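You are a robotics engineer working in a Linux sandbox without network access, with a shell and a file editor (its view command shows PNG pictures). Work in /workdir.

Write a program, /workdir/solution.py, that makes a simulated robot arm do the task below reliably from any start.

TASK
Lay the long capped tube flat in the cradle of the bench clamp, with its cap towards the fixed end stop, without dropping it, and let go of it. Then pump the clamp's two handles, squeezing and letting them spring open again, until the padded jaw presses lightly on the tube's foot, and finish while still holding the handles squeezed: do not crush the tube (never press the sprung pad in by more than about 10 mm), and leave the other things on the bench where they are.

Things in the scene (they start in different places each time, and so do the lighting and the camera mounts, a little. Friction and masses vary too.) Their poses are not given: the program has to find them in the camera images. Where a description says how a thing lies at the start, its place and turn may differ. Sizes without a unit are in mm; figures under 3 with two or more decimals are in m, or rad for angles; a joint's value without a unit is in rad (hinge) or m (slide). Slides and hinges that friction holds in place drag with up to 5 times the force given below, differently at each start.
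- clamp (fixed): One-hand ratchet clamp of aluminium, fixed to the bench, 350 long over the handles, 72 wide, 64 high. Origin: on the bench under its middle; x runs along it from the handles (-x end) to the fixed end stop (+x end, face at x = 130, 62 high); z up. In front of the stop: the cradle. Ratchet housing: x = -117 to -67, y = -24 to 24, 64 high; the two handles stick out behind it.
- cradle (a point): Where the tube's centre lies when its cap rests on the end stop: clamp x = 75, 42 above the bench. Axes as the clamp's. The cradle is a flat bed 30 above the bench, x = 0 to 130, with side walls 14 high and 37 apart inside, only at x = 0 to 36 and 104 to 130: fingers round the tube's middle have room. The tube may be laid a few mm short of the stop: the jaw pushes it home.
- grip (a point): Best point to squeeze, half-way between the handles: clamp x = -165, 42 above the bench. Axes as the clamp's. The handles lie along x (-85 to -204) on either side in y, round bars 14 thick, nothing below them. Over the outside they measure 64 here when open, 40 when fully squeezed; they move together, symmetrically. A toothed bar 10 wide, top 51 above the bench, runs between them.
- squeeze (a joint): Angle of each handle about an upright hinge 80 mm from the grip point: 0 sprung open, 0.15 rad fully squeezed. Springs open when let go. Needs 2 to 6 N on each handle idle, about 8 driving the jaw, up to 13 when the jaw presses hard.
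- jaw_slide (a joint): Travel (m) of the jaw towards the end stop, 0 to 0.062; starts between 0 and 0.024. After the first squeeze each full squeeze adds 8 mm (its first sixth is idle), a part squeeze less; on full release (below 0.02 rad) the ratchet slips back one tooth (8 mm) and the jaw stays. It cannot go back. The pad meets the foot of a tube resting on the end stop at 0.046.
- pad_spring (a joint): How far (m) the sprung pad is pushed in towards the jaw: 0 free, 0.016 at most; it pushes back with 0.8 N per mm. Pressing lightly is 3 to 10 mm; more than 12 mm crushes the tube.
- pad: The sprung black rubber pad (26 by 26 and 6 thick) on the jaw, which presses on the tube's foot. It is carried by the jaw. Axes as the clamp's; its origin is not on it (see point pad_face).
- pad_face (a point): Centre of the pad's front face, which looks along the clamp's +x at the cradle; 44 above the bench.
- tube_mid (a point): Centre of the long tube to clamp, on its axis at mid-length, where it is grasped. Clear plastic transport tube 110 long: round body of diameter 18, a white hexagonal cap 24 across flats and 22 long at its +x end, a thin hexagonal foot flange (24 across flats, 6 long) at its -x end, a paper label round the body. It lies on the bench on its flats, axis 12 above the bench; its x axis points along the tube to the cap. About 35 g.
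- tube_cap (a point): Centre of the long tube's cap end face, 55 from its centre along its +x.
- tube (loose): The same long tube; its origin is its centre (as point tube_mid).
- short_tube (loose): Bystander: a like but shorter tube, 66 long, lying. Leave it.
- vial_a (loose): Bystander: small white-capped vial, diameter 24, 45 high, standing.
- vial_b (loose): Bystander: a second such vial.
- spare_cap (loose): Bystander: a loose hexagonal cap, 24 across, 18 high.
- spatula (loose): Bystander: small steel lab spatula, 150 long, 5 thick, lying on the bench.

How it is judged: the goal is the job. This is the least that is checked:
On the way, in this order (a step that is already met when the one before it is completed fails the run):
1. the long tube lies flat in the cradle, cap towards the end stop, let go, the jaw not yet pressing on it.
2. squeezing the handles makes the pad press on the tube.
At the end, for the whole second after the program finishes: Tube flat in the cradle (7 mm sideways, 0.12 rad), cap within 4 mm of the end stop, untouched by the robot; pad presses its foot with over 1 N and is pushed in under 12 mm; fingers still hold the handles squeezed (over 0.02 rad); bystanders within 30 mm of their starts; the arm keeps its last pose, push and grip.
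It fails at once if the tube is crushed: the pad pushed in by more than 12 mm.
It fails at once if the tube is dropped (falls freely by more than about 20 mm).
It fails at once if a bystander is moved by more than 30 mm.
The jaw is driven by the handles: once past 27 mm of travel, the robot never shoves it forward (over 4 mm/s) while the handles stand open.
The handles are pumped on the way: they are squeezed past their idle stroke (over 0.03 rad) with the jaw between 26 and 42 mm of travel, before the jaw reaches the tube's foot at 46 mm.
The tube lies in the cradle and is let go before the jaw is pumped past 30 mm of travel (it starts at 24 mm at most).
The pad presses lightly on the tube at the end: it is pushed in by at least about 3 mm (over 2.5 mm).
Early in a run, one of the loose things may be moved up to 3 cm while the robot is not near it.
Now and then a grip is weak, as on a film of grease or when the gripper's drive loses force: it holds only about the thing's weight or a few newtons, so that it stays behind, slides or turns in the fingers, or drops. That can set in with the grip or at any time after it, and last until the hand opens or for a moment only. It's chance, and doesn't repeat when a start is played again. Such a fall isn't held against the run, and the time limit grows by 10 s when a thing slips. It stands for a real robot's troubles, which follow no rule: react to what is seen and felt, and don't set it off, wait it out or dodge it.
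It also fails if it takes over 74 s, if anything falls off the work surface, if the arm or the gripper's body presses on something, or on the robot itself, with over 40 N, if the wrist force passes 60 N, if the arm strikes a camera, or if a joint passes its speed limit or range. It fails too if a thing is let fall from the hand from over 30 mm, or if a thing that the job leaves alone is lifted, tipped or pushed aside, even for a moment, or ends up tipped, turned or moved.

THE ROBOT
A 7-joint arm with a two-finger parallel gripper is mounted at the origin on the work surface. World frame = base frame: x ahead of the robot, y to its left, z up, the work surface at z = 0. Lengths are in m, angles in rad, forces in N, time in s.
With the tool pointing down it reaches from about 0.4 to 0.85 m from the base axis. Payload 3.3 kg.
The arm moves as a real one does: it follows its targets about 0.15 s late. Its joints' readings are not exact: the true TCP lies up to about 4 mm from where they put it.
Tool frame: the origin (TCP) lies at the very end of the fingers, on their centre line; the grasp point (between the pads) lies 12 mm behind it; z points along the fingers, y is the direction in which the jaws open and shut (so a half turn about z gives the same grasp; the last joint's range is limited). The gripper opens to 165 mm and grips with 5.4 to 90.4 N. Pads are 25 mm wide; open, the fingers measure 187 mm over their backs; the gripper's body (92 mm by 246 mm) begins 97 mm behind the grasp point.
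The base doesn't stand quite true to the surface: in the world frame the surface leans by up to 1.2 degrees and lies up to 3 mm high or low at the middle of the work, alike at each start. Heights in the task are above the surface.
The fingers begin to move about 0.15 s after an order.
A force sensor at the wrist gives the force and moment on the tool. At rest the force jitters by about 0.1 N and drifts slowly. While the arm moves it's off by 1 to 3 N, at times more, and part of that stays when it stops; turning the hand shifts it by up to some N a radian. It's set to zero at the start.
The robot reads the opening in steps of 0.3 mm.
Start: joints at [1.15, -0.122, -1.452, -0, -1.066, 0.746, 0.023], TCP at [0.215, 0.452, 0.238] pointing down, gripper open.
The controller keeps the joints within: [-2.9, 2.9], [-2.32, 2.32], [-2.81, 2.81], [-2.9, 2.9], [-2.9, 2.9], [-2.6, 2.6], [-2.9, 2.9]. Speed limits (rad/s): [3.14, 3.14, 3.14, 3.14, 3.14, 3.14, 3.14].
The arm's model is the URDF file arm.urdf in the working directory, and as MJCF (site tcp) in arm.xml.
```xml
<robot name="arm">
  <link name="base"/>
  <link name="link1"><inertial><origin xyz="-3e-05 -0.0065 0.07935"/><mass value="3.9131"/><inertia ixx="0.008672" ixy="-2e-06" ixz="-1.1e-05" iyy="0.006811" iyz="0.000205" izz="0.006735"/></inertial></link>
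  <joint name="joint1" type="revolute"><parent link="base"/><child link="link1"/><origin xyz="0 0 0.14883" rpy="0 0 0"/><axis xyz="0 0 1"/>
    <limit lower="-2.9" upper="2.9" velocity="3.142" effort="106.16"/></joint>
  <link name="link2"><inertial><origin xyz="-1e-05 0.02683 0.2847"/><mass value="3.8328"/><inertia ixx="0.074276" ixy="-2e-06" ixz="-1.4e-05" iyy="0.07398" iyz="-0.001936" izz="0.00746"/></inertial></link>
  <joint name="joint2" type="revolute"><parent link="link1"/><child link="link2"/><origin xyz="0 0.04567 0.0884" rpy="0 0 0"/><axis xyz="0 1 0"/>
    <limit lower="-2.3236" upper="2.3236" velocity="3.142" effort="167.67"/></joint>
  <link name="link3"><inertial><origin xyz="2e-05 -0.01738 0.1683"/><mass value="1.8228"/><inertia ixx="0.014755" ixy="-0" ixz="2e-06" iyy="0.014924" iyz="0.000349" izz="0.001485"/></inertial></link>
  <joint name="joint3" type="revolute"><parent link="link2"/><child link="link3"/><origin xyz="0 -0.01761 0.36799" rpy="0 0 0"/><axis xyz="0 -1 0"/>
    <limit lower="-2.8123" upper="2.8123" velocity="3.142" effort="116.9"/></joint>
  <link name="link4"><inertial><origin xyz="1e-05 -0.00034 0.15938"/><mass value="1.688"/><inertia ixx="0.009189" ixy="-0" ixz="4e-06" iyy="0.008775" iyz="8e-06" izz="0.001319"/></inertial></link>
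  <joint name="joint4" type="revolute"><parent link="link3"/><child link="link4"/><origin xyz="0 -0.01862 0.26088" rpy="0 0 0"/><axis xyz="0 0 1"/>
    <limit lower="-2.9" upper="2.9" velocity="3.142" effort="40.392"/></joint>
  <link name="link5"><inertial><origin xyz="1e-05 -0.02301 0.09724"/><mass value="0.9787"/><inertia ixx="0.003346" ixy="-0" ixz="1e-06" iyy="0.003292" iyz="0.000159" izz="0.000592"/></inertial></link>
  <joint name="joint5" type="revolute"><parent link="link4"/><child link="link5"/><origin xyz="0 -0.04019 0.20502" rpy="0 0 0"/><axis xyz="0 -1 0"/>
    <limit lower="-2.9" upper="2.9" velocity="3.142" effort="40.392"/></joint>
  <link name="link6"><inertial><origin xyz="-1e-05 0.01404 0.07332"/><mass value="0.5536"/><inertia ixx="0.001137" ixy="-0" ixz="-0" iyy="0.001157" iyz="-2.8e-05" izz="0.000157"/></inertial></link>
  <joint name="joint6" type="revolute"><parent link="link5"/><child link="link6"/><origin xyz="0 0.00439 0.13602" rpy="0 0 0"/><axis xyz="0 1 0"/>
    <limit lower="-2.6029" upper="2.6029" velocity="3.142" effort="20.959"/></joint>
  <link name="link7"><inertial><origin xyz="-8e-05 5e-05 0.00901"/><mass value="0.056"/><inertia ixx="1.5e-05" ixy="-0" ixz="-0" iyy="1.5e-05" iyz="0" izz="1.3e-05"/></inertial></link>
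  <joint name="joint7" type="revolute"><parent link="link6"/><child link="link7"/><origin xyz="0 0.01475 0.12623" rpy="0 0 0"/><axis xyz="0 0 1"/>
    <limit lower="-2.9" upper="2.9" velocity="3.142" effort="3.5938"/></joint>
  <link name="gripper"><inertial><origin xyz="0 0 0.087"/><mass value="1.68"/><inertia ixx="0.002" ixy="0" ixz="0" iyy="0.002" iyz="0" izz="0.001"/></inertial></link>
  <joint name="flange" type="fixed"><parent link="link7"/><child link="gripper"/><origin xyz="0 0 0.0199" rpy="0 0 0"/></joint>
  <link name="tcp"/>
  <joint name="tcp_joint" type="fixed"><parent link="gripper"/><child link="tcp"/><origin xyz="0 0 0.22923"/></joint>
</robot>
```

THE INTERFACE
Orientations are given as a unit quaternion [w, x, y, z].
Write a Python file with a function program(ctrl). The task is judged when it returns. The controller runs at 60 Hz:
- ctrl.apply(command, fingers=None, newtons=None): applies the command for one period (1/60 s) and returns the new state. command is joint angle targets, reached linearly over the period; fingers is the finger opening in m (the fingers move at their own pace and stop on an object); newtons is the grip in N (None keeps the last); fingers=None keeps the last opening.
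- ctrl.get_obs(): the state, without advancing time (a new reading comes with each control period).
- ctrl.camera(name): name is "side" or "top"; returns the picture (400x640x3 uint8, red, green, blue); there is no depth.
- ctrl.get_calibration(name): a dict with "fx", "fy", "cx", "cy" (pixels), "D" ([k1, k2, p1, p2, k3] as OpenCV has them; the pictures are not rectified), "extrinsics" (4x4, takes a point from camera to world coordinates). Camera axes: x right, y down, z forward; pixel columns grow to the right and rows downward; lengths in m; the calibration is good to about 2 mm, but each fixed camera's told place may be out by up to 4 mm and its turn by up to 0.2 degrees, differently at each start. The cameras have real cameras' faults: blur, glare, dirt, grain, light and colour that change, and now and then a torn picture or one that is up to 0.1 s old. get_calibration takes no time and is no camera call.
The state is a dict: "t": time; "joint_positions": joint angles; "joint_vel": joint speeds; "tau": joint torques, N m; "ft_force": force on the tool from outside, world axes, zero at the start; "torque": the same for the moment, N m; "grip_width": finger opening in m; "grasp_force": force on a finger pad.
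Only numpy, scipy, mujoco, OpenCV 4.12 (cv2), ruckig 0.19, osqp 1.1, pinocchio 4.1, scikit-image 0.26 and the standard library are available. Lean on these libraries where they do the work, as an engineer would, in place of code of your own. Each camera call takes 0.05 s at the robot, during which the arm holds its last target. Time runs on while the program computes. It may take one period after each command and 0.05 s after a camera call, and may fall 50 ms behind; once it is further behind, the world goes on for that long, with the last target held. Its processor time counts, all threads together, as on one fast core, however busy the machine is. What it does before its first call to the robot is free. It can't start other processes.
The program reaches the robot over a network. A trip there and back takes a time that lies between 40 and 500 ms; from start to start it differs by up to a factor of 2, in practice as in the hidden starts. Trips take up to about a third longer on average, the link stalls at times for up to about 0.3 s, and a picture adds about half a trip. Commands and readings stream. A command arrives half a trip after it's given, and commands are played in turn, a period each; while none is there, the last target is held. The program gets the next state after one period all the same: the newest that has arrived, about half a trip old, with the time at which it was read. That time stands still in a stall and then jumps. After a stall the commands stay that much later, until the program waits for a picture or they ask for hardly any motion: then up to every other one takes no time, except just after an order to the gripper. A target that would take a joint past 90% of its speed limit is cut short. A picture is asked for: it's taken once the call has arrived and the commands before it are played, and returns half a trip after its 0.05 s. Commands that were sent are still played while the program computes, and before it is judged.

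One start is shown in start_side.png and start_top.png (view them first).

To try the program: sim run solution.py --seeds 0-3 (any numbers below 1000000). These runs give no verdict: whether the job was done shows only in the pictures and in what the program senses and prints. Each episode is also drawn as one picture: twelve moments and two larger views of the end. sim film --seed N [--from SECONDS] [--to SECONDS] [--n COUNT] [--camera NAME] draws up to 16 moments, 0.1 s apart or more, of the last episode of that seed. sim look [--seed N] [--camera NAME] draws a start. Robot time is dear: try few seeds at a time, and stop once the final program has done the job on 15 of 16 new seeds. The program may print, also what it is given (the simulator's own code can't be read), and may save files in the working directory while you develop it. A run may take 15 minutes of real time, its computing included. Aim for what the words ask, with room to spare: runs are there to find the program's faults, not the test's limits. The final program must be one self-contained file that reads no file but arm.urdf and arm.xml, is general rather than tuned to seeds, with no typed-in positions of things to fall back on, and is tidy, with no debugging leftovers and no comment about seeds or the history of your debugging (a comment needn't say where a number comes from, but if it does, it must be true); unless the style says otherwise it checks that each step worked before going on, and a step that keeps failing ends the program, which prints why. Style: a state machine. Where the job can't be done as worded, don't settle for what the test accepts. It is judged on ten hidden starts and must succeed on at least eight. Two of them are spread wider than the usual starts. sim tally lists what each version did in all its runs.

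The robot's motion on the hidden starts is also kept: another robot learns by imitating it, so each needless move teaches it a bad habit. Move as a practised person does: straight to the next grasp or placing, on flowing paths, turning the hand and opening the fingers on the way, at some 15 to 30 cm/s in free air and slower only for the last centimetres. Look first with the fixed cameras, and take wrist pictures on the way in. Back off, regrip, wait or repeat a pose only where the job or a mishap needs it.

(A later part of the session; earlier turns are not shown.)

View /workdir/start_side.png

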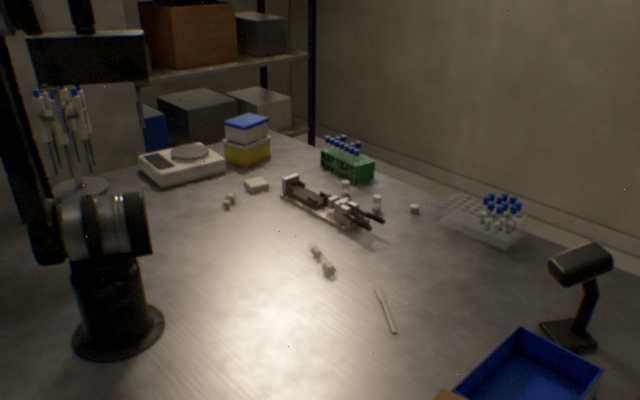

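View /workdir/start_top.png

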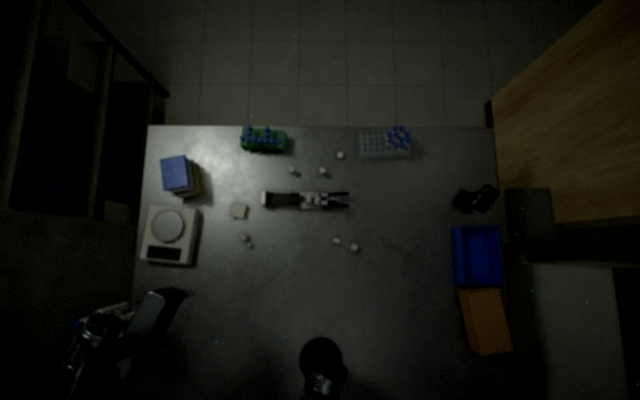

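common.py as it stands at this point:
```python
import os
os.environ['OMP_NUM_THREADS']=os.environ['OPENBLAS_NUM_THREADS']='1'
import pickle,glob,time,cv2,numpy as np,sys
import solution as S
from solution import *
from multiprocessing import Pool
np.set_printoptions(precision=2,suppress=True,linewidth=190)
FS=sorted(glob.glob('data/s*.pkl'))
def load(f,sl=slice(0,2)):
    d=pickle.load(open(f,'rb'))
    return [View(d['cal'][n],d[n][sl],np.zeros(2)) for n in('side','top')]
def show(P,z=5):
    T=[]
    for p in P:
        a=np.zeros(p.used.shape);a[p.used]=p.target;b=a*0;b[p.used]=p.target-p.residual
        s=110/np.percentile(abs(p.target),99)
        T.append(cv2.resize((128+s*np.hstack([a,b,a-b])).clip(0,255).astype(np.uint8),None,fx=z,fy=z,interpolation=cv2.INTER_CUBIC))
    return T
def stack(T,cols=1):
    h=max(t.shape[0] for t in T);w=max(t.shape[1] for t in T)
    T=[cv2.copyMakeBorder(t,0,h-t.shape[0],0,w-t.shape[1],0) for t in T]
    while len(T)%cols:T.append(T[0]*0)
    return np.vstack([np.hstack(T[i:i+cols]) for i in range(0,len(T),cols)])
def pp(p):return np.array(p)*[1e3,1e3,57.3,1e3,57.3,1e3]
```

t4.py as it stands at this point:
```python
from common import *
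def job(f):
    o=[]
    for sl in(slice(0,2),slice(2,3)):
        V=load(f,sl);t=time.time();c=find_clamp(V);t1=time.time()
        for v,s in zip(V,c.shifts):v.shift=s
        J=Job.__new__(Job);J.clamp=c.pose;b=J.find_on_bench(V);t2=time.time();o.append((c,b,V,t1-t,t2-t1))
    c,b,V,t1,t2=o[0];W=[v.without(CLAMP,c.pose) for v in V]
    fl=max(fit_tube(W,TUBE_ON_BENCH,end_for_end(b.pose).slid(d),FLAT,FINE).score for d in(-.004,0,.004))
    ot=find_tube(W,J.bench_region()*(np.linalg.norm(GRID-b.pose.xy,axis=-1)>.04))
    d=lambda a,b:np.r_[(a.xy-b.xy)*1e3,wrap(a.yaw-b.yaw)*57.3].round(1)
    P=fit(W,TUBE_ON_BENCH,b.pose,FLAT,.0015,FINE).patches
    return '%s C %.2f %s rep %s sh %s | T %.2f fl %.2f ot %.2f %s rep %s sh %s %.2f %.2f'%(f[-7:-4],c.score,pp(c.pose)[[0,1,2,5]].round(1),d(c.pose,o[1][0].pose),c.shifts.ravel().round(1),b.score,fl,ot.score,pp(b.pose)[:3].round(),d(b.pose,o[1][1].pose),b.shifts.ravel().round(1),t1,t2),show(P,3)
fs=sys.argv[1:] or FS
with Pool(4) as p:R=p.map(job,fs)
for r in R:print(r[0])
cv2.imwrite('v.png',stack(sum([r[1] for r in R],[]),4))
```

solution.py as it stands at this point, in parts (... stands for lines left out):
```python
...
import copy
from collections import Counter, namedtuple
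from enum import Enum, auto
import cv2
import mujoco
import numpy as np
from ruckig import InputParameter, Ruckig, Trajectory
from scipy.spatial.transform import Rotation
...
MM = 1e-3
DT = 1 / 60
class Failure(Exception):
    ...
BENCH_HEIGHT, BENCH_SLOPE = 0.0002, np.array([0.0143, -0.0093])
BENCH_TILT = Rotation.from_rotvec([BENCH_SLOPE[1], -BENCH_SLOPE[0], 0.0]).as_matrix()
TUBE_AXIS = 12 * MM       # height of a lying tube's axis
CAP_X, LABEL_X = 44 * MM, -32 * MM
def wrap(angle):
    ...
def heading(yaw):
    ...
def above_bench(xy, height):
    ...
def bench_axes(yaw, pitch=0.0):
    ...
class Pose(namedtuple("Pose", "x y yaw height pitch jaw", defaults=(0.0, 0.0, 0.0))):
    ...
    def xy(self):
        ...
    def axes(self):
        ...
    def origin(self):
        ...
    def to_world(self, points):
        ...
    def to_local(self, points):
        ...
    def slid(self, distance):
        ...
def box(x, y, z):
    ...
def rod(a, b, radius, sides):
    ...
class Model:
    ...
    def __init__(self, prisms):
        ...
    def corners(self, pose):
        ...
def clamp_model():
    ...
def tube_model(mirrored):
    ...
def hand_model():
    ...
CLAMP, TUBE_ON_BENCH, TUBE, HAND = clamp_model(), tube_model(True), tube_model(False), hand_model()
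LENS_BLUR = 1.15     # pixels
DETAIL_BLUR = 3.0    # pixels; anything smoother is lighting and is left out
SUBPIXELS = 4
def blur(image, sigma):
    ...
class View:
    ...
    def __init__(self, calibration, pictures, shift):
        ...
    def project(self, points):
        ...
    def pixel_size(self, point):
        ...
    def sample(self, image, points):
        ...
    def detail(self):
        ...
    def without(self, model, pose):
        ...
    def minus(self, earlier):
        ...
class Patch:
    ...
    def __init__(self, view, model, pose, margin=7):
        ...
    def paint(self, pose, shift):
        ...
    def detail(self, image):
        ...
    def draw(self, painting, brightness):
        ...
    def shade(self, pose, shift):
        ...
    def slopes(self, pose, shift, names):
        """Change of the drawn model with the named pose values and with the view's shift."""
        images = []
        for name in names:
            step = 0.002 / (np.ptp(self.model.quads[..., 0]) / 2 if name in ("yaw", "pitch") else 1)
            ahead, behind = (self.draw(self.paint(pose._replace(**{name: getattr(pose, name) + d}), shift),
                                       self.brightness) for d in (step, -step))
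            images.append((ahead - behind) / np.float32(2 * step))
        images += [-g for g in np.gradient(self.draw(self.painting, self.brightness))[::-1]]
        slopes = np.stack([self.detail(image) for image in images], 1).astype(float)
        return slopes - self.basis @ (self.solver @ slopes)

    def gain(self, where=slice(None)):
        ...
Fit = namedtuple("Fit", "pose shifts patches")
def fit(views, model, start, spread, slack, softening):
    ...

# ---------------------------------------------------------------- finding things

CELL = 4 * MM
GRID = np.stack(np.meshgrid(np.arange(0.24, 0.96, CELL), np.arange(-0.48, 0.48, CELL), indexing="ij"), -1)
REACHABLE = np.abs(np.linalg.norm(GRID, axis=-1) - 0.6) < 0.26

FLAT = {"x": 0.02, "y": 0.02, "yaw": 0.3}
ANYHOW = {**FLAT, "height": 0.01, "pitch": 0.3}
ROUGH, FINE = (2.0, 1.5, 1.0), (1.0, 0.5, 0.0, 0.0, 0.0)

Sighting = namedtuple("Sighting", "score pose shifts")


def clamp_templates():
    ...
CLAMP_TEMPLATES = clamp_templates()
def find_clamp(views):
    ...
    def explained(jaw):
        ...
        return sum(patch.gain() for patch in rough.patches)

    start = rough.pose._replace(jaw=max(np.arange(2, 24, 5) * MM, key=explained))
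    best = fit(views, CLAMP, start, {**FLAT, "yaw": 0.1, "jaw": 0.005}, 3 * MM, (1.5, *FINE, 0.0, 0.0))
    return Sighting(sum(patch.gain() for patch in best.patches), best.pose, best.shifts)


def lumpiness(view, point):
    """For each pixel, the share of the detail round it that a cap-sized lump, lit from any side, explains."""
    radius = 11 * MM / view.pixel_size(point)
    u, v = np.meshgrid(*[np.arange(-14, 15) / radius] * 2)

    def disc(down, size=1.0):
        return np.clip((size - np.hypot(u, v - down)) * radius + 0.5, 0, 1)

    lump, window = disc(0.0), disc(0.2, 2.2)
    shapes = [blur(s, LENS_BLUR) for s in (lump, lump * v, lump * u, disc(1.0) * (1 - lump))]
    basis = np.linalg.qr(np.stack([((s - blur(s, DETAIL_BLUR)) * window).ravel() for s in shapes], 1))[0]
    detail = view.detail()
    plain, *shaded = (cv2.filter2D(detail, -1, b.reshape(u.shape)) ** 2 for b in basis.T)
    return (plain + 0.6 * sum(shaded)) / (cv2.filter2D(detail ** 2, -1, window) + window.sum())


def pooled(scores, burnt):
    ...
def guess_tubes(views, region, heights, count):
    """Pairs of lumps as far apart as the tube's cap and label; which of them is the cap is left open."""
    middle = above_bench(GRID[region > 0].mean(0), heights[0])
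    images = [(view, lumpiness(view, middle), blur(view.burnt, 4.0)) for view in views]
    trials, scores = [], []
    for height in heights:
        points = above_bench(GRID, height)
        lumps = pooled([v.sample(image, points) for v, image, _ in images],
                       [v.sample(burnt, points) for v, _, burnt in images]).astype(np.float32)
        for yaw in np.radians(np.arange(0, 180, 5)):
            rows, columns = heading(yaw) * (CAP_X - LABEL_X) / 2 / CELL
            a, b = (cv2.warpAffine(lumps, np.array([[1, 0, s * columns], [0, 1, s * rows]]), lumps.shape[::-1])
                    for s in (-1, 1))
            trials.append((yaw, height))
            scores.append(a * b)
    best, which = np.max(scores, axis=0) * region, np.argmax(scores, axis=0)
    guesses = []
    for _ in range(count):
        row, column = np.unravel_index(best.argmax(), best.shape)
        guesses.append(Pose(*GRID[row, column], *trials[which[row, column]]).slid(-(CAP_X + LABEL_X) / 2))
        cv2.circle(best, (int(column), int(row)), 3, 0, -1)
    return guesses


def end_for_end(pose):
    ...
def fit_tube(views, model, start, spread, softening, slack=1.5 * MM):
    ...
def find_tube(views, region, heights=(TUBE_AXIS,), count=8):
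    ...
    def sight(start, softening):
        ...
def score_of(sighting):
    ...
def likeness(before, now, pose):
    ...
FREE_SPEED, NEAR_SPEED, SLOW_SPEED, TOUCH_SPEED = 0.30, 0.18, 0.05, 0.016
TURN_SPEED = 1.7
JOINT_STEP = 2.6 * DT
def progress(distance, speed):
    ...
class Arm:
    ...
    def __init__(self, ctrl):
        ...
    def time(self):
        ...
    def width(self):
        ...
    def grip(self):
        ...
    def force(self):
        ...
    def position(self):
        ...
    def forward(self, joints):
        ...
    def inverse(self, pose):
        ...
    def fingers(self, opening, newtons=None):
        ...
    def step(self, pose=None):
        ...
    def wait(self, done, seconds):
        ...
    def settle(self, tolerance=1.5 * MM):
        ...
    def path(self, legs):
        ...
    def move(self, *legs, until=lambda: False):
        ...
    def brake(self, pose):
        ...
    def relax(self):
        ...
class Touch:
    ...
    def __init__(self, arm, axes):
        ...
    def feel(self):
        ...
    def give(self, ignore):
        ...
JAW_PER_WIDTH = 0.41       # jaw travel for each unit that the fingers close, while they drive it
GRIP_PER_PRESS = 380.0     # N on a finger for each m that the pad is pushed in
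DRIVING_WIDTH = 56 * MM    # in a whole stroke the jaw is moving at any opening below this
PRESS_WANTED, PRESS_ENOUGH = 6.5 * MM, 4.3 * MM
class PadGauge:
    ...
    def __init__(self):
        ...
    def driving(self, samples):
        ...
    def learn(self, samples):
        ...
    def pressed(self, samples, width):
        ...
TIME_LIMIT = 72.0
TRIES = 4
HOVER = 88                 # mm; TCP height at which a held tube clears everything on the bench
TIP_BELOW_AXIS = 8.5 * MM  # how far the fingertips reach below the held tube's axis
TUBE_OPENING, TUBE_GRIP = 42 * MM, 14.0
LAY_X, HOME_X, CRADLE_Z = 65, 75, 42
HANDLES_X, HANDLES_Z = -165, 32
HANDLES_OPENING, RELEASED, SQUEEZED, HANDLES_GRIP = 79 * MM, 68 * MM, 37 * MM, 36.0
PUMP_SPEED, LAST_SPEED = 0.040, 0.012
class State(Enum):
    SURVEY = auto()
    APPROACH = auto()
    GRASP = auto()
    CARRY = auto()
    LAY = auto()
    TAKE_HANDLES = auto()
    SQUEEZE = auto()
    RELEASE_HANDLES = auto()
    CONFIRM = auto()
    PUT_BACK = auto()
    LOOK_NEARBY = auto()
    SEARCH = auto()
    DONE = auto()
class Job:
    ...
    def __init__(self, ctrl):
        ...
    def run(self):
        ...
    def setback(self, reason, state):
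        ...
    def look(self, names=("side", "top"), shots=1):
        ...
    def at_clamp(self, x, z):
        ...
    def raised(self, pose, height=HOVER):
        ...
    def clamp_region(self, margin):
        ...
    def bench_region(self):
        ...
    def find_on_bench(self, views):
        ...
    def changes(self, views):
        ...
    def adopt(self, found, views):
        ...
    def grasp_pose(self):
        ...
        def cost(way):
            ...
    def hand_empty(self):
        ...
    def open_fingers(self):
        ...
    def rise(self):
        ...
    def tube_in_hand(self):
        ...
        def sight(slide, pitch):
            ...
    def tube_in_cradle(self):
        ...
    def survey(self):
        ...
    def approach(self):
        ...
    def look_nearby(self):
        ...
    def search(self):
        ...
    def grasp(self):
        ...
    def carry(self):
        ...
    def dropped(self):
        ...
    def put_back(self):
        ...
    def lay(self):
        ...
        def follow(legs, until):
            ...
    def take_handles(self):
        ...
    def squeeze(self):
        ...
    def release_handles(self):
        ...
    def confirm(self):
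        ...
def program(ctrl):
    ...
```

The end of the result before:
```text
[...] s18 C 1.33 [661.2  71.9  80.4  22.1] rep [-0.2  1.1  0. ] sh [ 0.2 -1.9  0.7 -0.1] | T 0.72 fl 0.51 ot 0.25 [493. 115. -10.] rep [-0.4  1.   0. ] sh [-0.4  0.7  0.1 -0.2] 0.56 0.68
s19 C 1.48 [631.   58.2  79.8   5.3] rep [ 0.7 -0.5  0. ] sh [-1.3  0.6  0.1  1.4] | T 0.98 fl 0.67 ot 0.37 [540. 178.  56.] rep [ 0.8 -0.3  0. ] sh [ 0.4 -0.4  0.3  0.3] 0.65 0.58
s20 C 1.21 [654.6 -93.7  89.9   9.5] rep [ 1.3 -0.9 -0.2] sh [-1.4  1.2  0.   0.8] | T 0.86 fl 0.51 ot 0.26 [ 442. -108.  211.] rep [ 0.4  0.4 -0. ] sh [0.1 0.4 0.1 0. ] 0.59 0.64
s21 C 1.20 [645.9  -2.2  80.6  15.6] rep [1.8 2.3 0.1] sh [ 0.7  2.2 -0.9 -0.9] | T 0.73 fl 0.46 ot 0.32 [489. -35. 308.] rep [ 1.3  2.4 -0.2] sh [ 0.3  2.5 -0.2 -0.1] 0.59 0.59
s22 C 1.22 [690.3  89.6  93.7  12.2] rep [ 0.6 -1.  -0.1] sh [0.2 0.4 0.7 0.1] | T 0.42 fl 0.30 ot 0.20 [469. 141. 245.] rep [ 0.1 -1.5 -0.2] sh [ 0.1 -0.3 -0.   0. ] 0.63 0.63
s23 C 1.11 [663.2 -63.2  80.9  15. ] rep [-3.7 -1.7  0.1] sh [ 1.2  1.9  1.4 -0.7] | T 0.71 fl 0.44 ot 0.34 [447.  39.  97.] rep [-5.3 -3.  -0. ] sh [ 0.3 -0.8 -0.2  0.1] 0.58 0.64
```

```bash
cd /workdir; cat > t5.py <<'E'
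from common import *
def hp(p):
    g=np.log(cv2.cvtColor(p,cv2.COLOR_RGB2GRAY).astype(np.float32)+8);return blur(g,1)-blur(g,3)
def sh(a,b,r):
    W=np.eye(2,3,dtype=np.float32);cv2.findTransformECC(a[r].copy(),b[r].copy(),W,cv2.MOTION_TRANSLATION,(3,30,1e-4),None,3);return W[:,2]
for f in FS[:14]:
    d=pickle.load(open(f,'rb'));o=f[-7:-4]
    for n,rs in(('side',(np.s_[130:290,220:440],np.s_[240:400,440:640])),('top',(np.s_[120:260,220:420],np.s_[180:360,440:520]))):
        H=[hp(p) for p in d[n]];o+=' | '+' '.join(str(np.r_[sh(H[0],h,rs[0]),sh(H[0],h,rs[1])].round(1)) for h in H[1:3])
    print(o)
L,pics,cal,c,s,t=pickle.load(open('e2.pkl','rb'))
for n,r in(('side',np.s_[240:400,440:640]),('top',np.s_[180:360,440:520])):
    H=[hp(p) for x in pics for p in x[2][n]];print(np.array([sh(H[0],h,r) for h in H]).T)
E
python t5.py
```

View /workdir/v.png

```text
s00 | [ 0. -0. -0.  0.] [-0. -0. -0.  0.] | [-0.  0. -0. -0.] [-0.  0.  0. -0.]
s01 | [-0.  0.  0. -0.] [-0.  0.  0.  0.] | [ 0. -0. -0.  0.] [-0.  0. -0.  0.]
s02 | [-0.  0. -0.  0.] [-0.  0. -0.  0.] | [ 0.  0. -0.  0.] [ 0. -0.  0.  0.]
s03 | [ 0.  0.  0. -0.] [ 0.  0.  0. -0.] | [ 0.  0. -0.  0.] [-0. -0.  0. -0.]
s04 | [-0. -0. -0. -0.] [-0.  -0.  -0.1  0.1] | [ 0. -0. -0. -0.] [-0. -0.  0. -0.]
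s05 | [ 0.  0.  0. -0.] [ 0. -0.  0. -0.] | [ 0.  0. -0.  0.] [ 0. -0. -0. -0.]
s06 | [-0.  0.  0.  0.] [-0.   0.  -0.   0.1] | [-0.  -0.  -0.   0.1] [-0.  -0.1 -0.  -0. ]
s07 | [ 0. -0. -0.  0.] [0. 0. 0. 0.] | [ 0. -0. -0. -0.] [-0. -0. -0.  0.]
s08 | [-0. -0. -0.  0.] [-0. -0.  0.  0.] | [ 0.  0. -0.  0.] [ 0. -0. -0.  0.]
s09 | [-0. -0.  0.  0.] [0. 0. 0. 0.] | [ 0.  0. -0.  0.] [-0.  0. -0.  0.]
s10 | [ 0. -0.  0.  0.] [ 0. -0.  0.  0.] | [ 0.  0. -0.  0.] [ 0.  0. -0. -0.]
s11 | [-0. -0.  0.  0.] [-0. -0.  0. -0.] | [ 0. -0. -0. -0.] [-0. -0.  0. -0.]
s12 | [-0.  0.  0.  0.] [-0.  0. -0. -0.] | [ 0. -0. -0. -0.] [-0.  0. -0. -0.]
s13 | [-0. -0. -0.  0.] [ 0. -0. -0. -0.] | [ 0. -0.  0.  0.] [-0.  0. -0.  0.]
[[-0.   -0.01  0.02 -0.   -0.01 -0.01 -0.02  0.01  0.    0.01  0.01]
 [-0.    0.01  0.    0.   -0.    0.01 -0.    0.01  0.02  0.    0.  ]]
[[ 0.    0.01 -0.01  0.01  0.01  0.02  0.03  0.01  0.03  0.03  0.01]
 [-0.   -0.   -0.01 -0.02  0.03  0.01 -0.    0.01  0.01  0.01 -0.01]]
```

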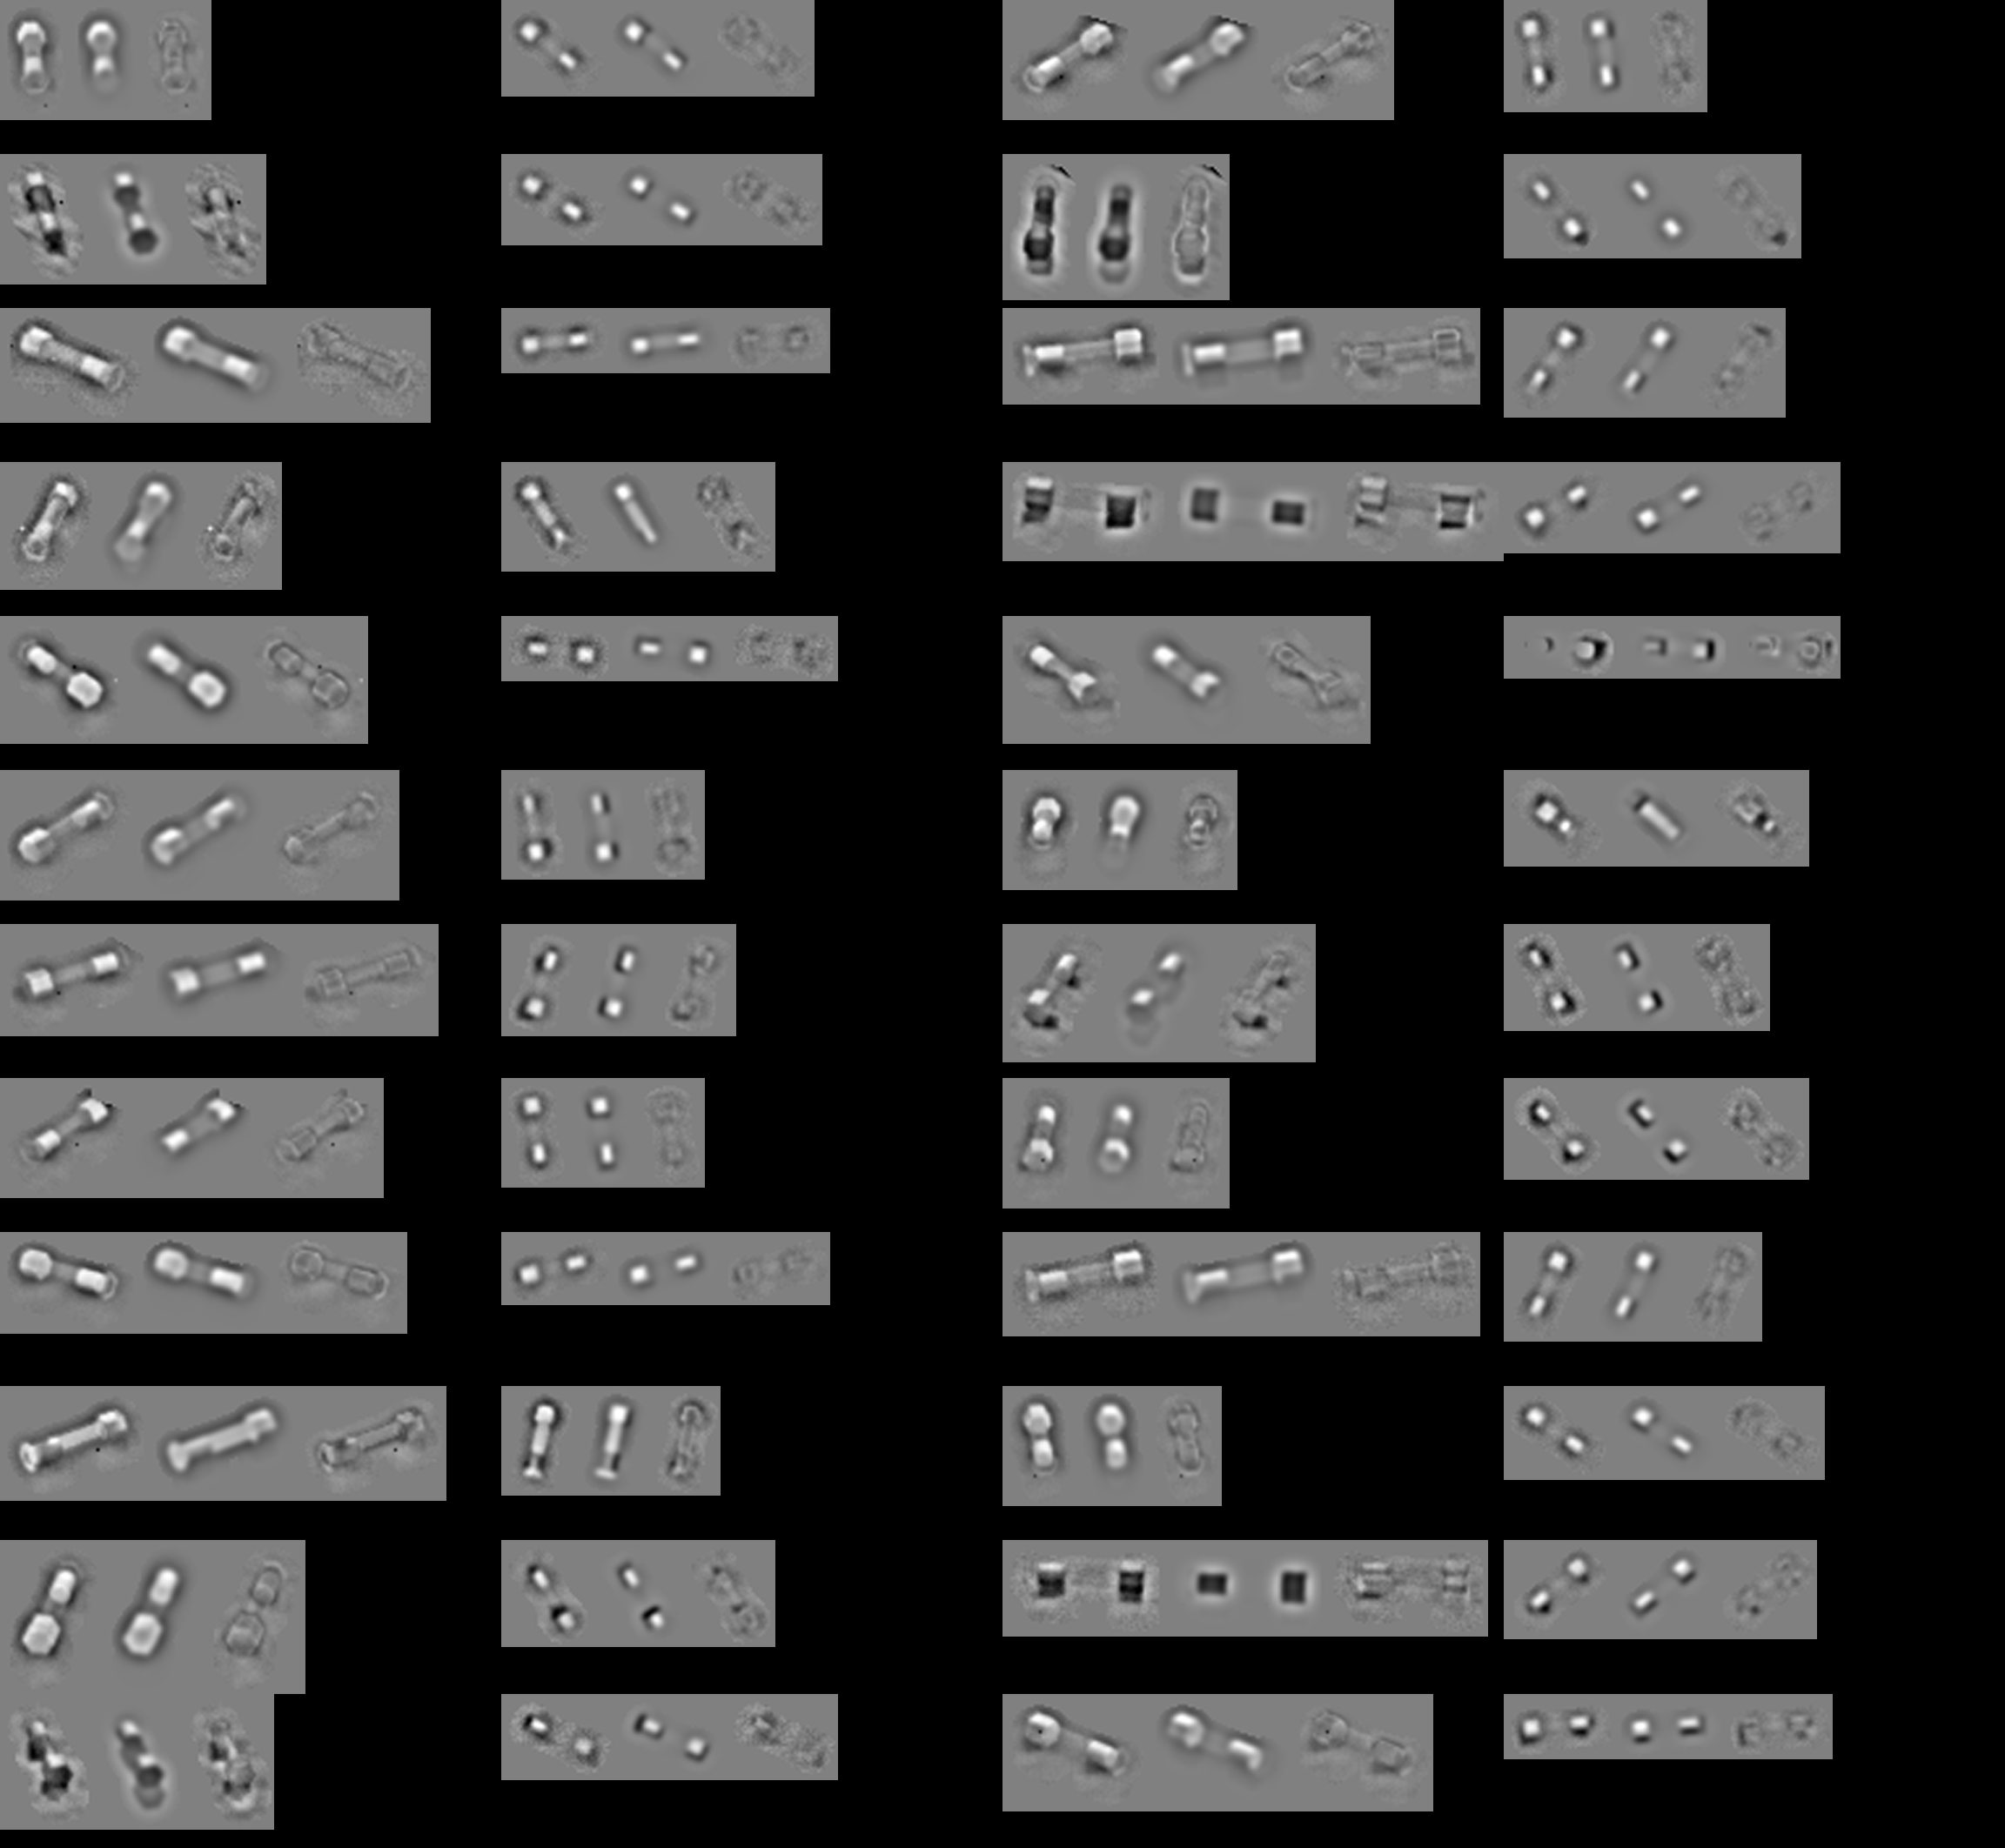

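```bash
cd /workdir; python - <<'E'
s=open('solution.py').read()
a=s.index('        images = []\n');b=s.index('        return slopes - self.basis')
s=s[:a]+'''        gradients = np.gradient(self.draw(self.painting, self.brightness))[::-1]
        shifting = -np.stack([self.detail(g) for g in gradients], 1).astype(float)
        columns = []
        for name in names:
            step = 2 * MM / (np.ptp(self.model.quads[..., 0]) / 2 if name in ("yaw", "pitch") else 1)
            ahead, behind = (pose._replace(**{name: getattr(pose, name) + d}) for d in (step, -step))
            if name in ("x", "y", "height"):
                change = shifting @ (self.view.project(ahead.origin) - self.view.project(behind.origin))
            else:
                change = self.detail(self.draw(self.paint(ahead, shift), self.brightness)
                                     - self.draw(self.paint(behind, shift), self.brightness))
            columns.append(change / (2 * step))
        slopes = np.column_stack(columns + [shifting])
'''+s[b:]
s=s.replace('{"x": 0.02, "y": 0.02, "yaw": 0.3}','{"x": 0.03, "y": 0.03, "yaw": 0.3}')
open('solution.py','w').write(s)
E
python t4.py; cat > t6.py <<'E'
from common import *
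V=load(sys.argv[1]);c=find_clamp(V)
for v,s in zip(V,c.shifts):v.shift=s
J=Job.__new__(Job);J.clamp=c.pose;W=[v.without(CLAMP,c.pose) for v in V]
for g in guess_tubes(W,J.bench_region(),(TUBE_AXIS,),14):
    for st in(g,end_for_end(g)):
        r=fit_tube(W,TUBE_ON_BENCH,st,FLAT,ROUGH);f=fit_tube(W,TUBE_ON_BENCH,r.pose,FLAT,FINE);print(pp(st)[:3],'%.2f %.2f'%(r.score,f.score),pp(f.pose)[:3])
print(V[1].grey[240:285:3,352:375:2])
E
python t6.py data/s11.pkl
```

```text
s00 C 1.31 [641.6 -54.6  79.1  21.1] rep [ 0.1 -0.  -0. ] sh [ 0.3  0.1 -0.1  0.1] | T 0.95 fl 0.69 ot 0.22 [553. 159.  52.] rep [ 0.5 -0.  -0. ] sh [-1.1  1.1  0.2 -0.8] 0.59 0.46
s01 C 1.14 [658.7 126.4 100.4   7.2] rep [0. 0. 0.] sh [ 1.5 -0.2 -0.7  0.8] | T 0.78 fl 0.55 ot 0.38 [522. 120.   8.] rep [0.  0.2 0. ] sh [-0.1  1.2 -0.2 -0.3] 0.51 0.47
s02 C 1.13 [701.   20.2  80.3  15.5] rep [-0.  -0.1  0. ] sh [-0.8 -0.4  0.5 -0.2] | T 0.66 fl 0.43 ot 0.44 [475.  65.  59.] rep [-0.3  0.4 -0.1] sh [ 0.2 -0.1 -0.1  0.1] 0.72 0.47
s03 C 1.16 [630.7  24.8  92.2   3.1] rep [-0.   0.1 -0. ] sh [-0.1  0.8 -0.1 -0.2] | T 0.81 fl 0.72 ot 0.40 [493. -38. 221.] rep [-0.1  0.4 -0. ] sh [ 0.1  0.1 -0.1  0. ] 0.51 0.47
s04 C 1.30 [598.2 -68.8  80.2  14.4] rep [-0.1  0.   0.1] sh [ 0.3  0.6 -0.3 -0. ] | T 0.92 fl 0.64 ot 0.35 [500.  17.  97.] rep [ 0.1 -0.  -0. ] sh [-0.4 -0.5  0.3 -0.1] 0.59 0.48
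s05 C 1.19 [585.  113.1  84.2  -0. ] rep [ 0. -0. -0.] sh [-0.5 -0.   0.2 -0.2] | T 0.82 fl 0.50 ot 0.25 [425.  90. 325.] rep [ 0.1  0.1 -0. ] sh [ 0.4 -0.9  0.   0.4] 0.49 0.47
s06 C 1.26 [694.2  88.5  87.1  24.2] rep [-0.3 -0.3  0.1] sh [ 0.3 -1.9  0.3  0.6] | T 0.51 fl 0.46 ot 0.37 [538.  33.  33.] rep [0.1 0.6 0. ] sh [ 0.   0.2 -0.1 -0. ] 0.71 0.48
s07 C 1.28 [618.4 137.5  84.1   7.3] rep [ 0. -0. -0.] sh [-0.8  0.2  0.4 -0.4] | T 0.72 fl 0.54 ot 0.30 [ 506. -160.  122.] rep [-0.7 -0.4 -0.2] sh [ 0.2  2.  -0.5 -0.4] 0.48 0.48
s08 C 1.24 [666.   11.   96.2  21.4] rep [-0.1 -0.1 -0. ] sh [ 0.4  0.7 -0.3 -0. ] | T 0.84 fl 0.47 ot 0.34 [492. 107. 264.] rep [-0.2 -0.1 -0. ] sh [-0.7  0.3  0.2 -0.4] 0.55 0.47
s09 C 1.14 [580.6 -86.3  95.8  18.9] rep [ 0. -0.  0.] sh [-1.2 -0.1  0.5 -0.5] | T 0.60 fl 0.26 ot 0.31 [487. 170. 264.] rep [-0.2 -0.4  0.1] sh [-1.1  0.7  0.3 -0.7] 0.65 0.55
s10 C 1.19 [ 599.  -101.9   82.2   13.6] rep [-0.1  0.1  0.1] sh [-0.1 -1.9  0.5  0.4] | T 0.76 fl 0.44 ot 0.37 [464. 152. 191.] rep [ 0.3 -1.4  0.1] sh [-0.9  1.   0.1 -0.7] 0.59 0.48
s11 C 1.13 [614.6 -36.5  79.1   3.3] rep [-0.  -0.  -0.1] sh [ 0.5 -0.4 -0.1  0.3] | T 0.49 fl 0.38 ot 0.25 [418. 280.  50.] rep [-0.9 -0.8 -0.5] sh [-0.2  2.7 -0.5 -0.7] 0.56 0.49
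s12 C 1.36 [650.5  66.9  82.8  10.1] rep [ 0.1  0.2 -0. ] sh [-1.  -0.4  0.6 -0.4] | T 0.85 fl 0.56 ot 0.37 [530. 130. 164.] rep [ 0.1 -0.1 -0.1] sh [ 0.1  0.8 -0.2 -0.1] 0.55 0.48
s13 C 1.15 [630.1 -42.6  84.4   2.8] rep [-0.   0.1 -0. ] sh [-0.2 -0.4  0.2  0. ] | T 0.44 fl 0.31 ot 0.26 [495.  45. 207.] rep [ 0.2 -0.   0.2] sh [-0.6  1.   0.  -0.5] 0.84 0.59
s14 C 1.12 [664.8  41.9  98.6  14.9] rep [-0.1 -0.1  0.1] sh [ 0.5  1.1 -0.5 -0. ] | T 0.93 fl 0.56 ot 0.35 [517. 127.  11.] rep [-0.1  0.  -0.1] sh [ 0.4 -0.4 -0.1  0.3] 0.63 0.60
s15 C 1.17 [638.8   5.2  79.4  13.9] rep [-0.  0.  0.] sh [ 0.3  0.2 -0.2  0.1] | T 0.75 fl 0.44 ot 0.54 [540. 144. 224.] rep [-0.  -0.1 -0. ] sh [ 0.2  0.6 -0.2 -0. ] 0.60 0.58
s16 C 1.52 [ 585.  -105.4   86.4   14.7] rep [ 0.1  0.  -0. ] sh [ 0.1 -0.5  0.1  0.2] | T 1.04 fl 0.64 ot 0.36 [518. 213. 103.] rep [0.3 0.2 0. ] sh [-0.  -1.1  0.3  0.2] 0.59 0.48
s17 C 1.15 [640.2  31.3  86.4   5.9] rep [-0.   0.1  0. ] sh [ 0.6  0.4 -0.4  0.2] | T 0.75 fl 0.52 ot 0.27 [474.  39. 336.] rep [0.1 0.3 0. ] sh [ 0.8  0.3 -0.4  0.3] 0.53 0.48
s18 C 1.35 [662.8  71.4  80.3  22.1] rep [ 0.1  0.1 -0. ] sh [-0.4 -1.8  0.5  0.3] | T 0.73 fl 0.50 ot 0.16 [494. 114. 350.] rep [ 0.1 -0.  -0. ] sh [-0.4  0.6  0.  -0.3] 0.52 0.48
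s19 C 1.47 [625.5  57.7  79.9   5.7] rep [ 0. -0.  0.] sh [ 0.1 -0.  -0.   0. ] | T 0.97 fl 0.68 ot 0.25 [534. 176.  56.] rep [-0.1 -0.1 -0. ] sh [ 0.2 -0.6  0.1  0.2] 0.53 0.45
s20 C 1.22 [649.9 -93.8  90.    9.6] rep [ 0.4  0.1 -0.1] sh [-0.3  0.6 -0.  -0.2] | T 0.85 fl 0.51 ot 0.26 [ 437. -109.  211.] rep [ 0.2  0.3 -0. ] sh [ 0.   0.1 -0.  -0. ] 0.63 0.56
s21 C 1.20 [647.7  -1.6  80.6  15.5] rep [-0. -0. -0.] sh [ 0.4  2.5 -0.7 -0.4] | T 0.73 fl 0.45 ot 0.32 [489. -36. 309.] rep [0.1 0.1 0. ] sh [ 0.1  2.  -0.5 -0.4] 0.53 0.48
s22 C 1.20 [689.5  87.2  93.7  12.3] rep [ 0.2  0.2 -0.1] sh [-0.2  0.   0.1 -0.1] | T 0.42 fl 0.30 ot 0.19 [469. 138. 245.] rep [-0.1 -0.2 -0.2] sh [ 0.1 -0.3  0.   0.1] 0.57 0.50
s23 C 1.12 [663.3 -68.9  80.8  15.3] rep [0.  0.1 0. ] sh [-0.8  1.8  0.  -0.7] | T 0.71 fl 0.44 ot 0.39 [449.  35.  97.] rep [-0.  -0.  -0.1] sh [ 0.5 -1.   0.   0.4] 0.71 0.62
[790.96 -29.91  80.01] 0.39 0.39 [791.04 -33.01  89.16]
[793.04 -18.09 260.02] 0.31 0.31 [793.4  -20.97 256.92]
[394.45 222.2   75.01] -0.10 -0.12 [390.01 220.13  67.1 ]
[397.55 233.8  255.02] 0.00 -0.02 [391.98 234.68 242.12]
[431.09 280.56  35.  ] 0.19 0.25 [422.86 284.79  51.42]
[440.91 287.44 215.02] 0.16 0.36 [427.04 290.77 230.88]
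[810.05  70.36 110.01] 0.24 0.22 [809.93  66.3  102.82]
[805.95  81.64 290.02] 0.22 0.23 [808.46  79.98 290.16]
[445.64 253.95 160.01] -0.16 -0.12 [454.66 251.71 145.93]
[434.36 258.05 340.03] -0.12 -0.10 [441.   253.92 329.76]
[820.14 135.4   50.  ] 0.35 0.38 [819.67 131.74  42.22]
[827.86 144.6  230.02] 0.30 0.32 [830.09 140.15 221.78]
[428.14 291.4   50.  ] 0.26 0.38 [419.7  281.76  51.43]
[435.86 300.6  230.02] 0.28 0.24 [429.48 293.33 232.97]
[438.09 270.96  10.  ] 0.04 0.06 [433.4  274.09  21.18]
[449.91 273.04 190.01] -0.05 0.03 [445.39 278.33 201.23]
[783.4   12.14  40.  ] 0.25 0.36 [798.81  20.34  39.01]
[792.6   19.86 220.02] 0.35 0.32 [786.62  15.35 218.4 ]
[802.45 -25.8   75.01] 0.39 0.41 [790.32 -33.13  89.12]
[805.55 -14.2  255.02] 0.32 0.31 [793.32 -21.07 257.1 ]
[371.4  236.14  40.  ] -0.06 -0.10 [371.89 233.84  40.57]
[380.6  243.86 220.02] -0.00 -0.02 [385.57 239.21 230.78]
[401.04 298.09 100.01] -0.13 0.02 [410.62 292.43  84.47]
[398.96 309.91 280.02] -0.23 -0.28 [405.98 307.5  282.73]
[777.04 -37.91 100.01] 0.40 0.40 [790.91 -33.21  89.32]
[774.96 -26.09 280.02] 0.24 0.34 [791.85 -20.04 266.56]
[837.  138.8  60. ] 0.22 0.26 [832.54 150.54  49.05]
[843.   149.2  240.02] 0.14 0.22 [843.9  157.03 227.26]
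[[255.  255.  255.  255.  255.  253.  253.5 255.  255.  255.  255.  255. ]
 [255.  255.  255.  255.  255.  255.  254.5 254.5 254.  254.5 255.  255. ]
 [255.  255.  255.  255.  255.  255.  255.  255.  255.  255.  255.  255. ]
 [255.  254.5 255.  255.  254.5 253.  254.  255.  255.  255.  255.  255. ]
 [253.5 254.  253.5 253.  249.  234.  247.  252.  254.5 255.  255.  255. ]
 [254.  254.5 253.5 252.  241.5 236.  255.  255.  254.5 255.  255.  255. ]
 [253.5 254.  254.5 253.5 249.  249.5 255.  255.  253.  255.  255.  255. ]
 [254.5 255.  255.  254.5 252.5 251.5 253.5 251.5 253.5 255.  255.  255. ]
 [255.  254.5 254.5 255.  255.  255.  255.  255.  255.  255.  255.  255. ]
 [255.  255.  255.  255.  255.  255.  255.  255.  255.  255.  255.  255. ]
 [255.  255.  255.  255.  255.  255.  255.  255.  255.  255.  255.  255. ]
 [255.  255.  255.  255.  255.  255.  255.  255.  255.  255.  255.  255. ]
 [255.  255.  255.  255.  255.  255.  255.  255.  255.  255.  255.  255. ]
 [255.  255.  255.  255.  255.  255.  255.  255.  255.  255.  255.  255. ]
 [255.  255.  255.  255.  255.  255.  255.  255.  255.  255.  255.  255. ]]
```

```bash
cd /workdir; python - <<'E'
s=open('solution.py').read()
s=s.replace('''def lumpiness(view, point):
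    """For each pixel, the share of the detail round it that a cap-sized lump, lit from any side, explains."""
    radius = 11 * MM / view.pixel_size(point)
''','''PAR=dict(r=(10,14),w=2.2,k=.6,n=1,nms=3)
def lumpiness(view, radius):
    """For each pixel, the share of the detail round it that a lump of this radius, lit from any side, explains."""
''').replace("disc(0.2, 2.2)","disc(0.2, PAR['w'])").replace("plain + 0.6 *","plain + PAR['k'] *").replace("+ window.sum())","+ PAR['n']*window.sum())").replace("int(row)), 3,","int(row)), PAR['nms'],")
s=s.replace("lumpiness(view, middle), blur","np.max([lumpiness(view, r*MM/view.pixel_size(middle)) for r in PAR['r']],axis=0), blur")
open('solution.py','w').write(s)
E
cat > t7.py <<'E'
from common import *
def prep(f):
    V=load(f);c=find_clamp(V)
    for v,s in zip(V,c.shifts):v.shift=s
    J=Job.__new__(Job);J.clamp=c.pose;W=[v.without(CLAMP,c.pose) for v in V]
    t=J.find_on_bench(V).pose
    if 's11' in f:t=fit_tube(W,TUBE_ON_BENCH,Pose(.42,-.157,6.14,.012),FLAT,FINE).pose
    return W,J.bench_region(),t
with Pool(4) as p:D=p.map(prep,FS)
def ev(par):
    S.PAR.update(par);o=[]
    for W,reg,t in D:
        for sub in (W,W[:1]):
            r=reg if len(sub)==2 else 1.0*(np.linalg.norm(GRID-t.xy,axis=-1)<.05)
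            g=guess_tubes(sub,r,(TUBE_AXIS,),10)
            ok=[np.linalg.norm(x.slid(.006).xy-t.slid(.006).xy)<.011 and abs(np.sin(x.yaw-t.yaw))<.2 for x in g]
            o.append(ok.index(True) if any(ok) else 'X')
    return str(par)+' '+''.join(map(str,o[::2]))+' '+''.join(map(str,o[1::2]))
ps=[dict(r=r,w=w,k=k,n=1,nms=3) for r in((11,),(13,),(10,14),(9,12,15)) for w in(1.7,2.2) for k in(.3,.6,1)]
with Pool(4) as p:print('\n'.join(p.map(ev,ps)))
E
python t7.py
```

```text
{'r': (11,), 'w': 1.7, 'k': 0.3, 'n': 1, 'nms': 3} 001000030X1X000000001X40 01800XX10X1X0X0010X20X72
{'r': (11,), 'w': 1.7, 'k': 0.6, 'n': 1, 'nms': 3} 00000000001X000000002X00 01500X9X091X0600X0X32012
{'r': (11,), 'w': 1.7, 'k': 1, 'n': 1, 'nms': 3} 00000020000X000000002004 03X02516X1XX1100X3X5121X
{'r': (11,), 'w': 2.2, 'k': 0.3, 'n': 1, 'nms': 3} 00000000070X000000002020 00100X710701050010X201X0
{'r': (11,), 'w': 2.2, 'k': 0.6, 'n': 1, 'nms': 3} 00000000040X000000003000 00700X600401010010230000
{'r': (11,), 'w': 2.2, 'k': 1, 'n': 1, 'nms': 3} 00000000000X000000000000 01100110200302001043300X
{'r': (13,), 'w': 1.7, 'k': 0.3, 'n': 1, 'nms': 3} 0000000X001X060000000X90 00300X000402011020800150
{'r': (13,), 'w': 1.7, 'k': 0.6, 'n': 1, 'nms': 3} 00000000020X000000000030 00500X00000X001000600110
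{'r': (13,), 'w': 1.7, 'k': 1, 'n': 1, 'nms': 3} 0000000X000X000000000000 0000010X100X000010500101
{'r': (13,), 'w': 2.2, 'k': 0.3, 'n': 1, 'nms': 3} 00000000000X000000X00030 00100X000000001010700120
{'r': (13,), 'w': 2.2, 'k': 0.6, 'n': 1, 'nms': 3} 00000000010X000000X00000 001000000000001000300010
{'r': (13,), 'w': 2.2, 'k': 1, 'n': 1, 'nms': 3} 00000000000X000000X00000 000000000001000000100100
{'r': (10, 14), 'w': 1.7, 'k': 0.3, 'n': 1, 'nms': 3} 00300003000X000000100X51 015200X3002X0X3000600XX2
{'r': (10, 14), 'w': 1.7, 'k': 0.6, 'n': 1, 'nms': 3} 0000000X001X000000000X20 0070009X001X0X0000X00X52
{'r': (10, 14), 'w': 1.7, 'k': 1, 'n': 1, 'nms': 3} 0000002X000X000000302100 01401233112X1100X1X4121X
{'r': (10, 14), 'w': 2.2, 'k': 0.3, 'n': 1, 'nms': 3} 00000002000X0X0000000X30 103100600002050010X10X30
{'r': (10, 14), 'w': 2.2, 'k': 0.6, 'n': 1, 'nms': 3} 00000000000X020000000X00 002000500005020000X10X40
{'r': (10, 14), 'w': 2.2, 'k': 1, 'n': 1, 'nms': 3} 00000000000X000000000000 001000200000020000920000
{'r': (9, 12, 15), 'w': 1.7, 'k': 0.3, 'n': 1, 'nms': 3} 00500003000X000000100X81 014001330X2X0X4000600XX2
{'r': (9, 12, 15), 'w': 1.7, 'k': 0.6, 'n': 1, 'nms': 3} 0020000X000X000000000X20 0160004X002X0X0000X30XX2
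{'r': (9, 12, 15), 'w': 1.7, 'k': 1, 'n': 1, 'nms': 3} 0000003X000X000000402100 02501353113X1710X2X42215
{'r': (9, 12, 15), 'w': 2.2, 'k': 0.3, 'n': 1, 'nms': 3} 00000002000X0X0000000X40 004000800202070010X10XX1
{'r': (9, 12, 15), 'w': 2.2, 'k': 0.6, 'n': 1, 'nms': 3} 00000000000X0X0000000X00 003000200006050000410020
{'r': (9, 12, 15), 'w': 2.2, 'k': 1, 'n': 1, 'nms': 3} 00000000000X000000000000 00300040000X020000X21000
```

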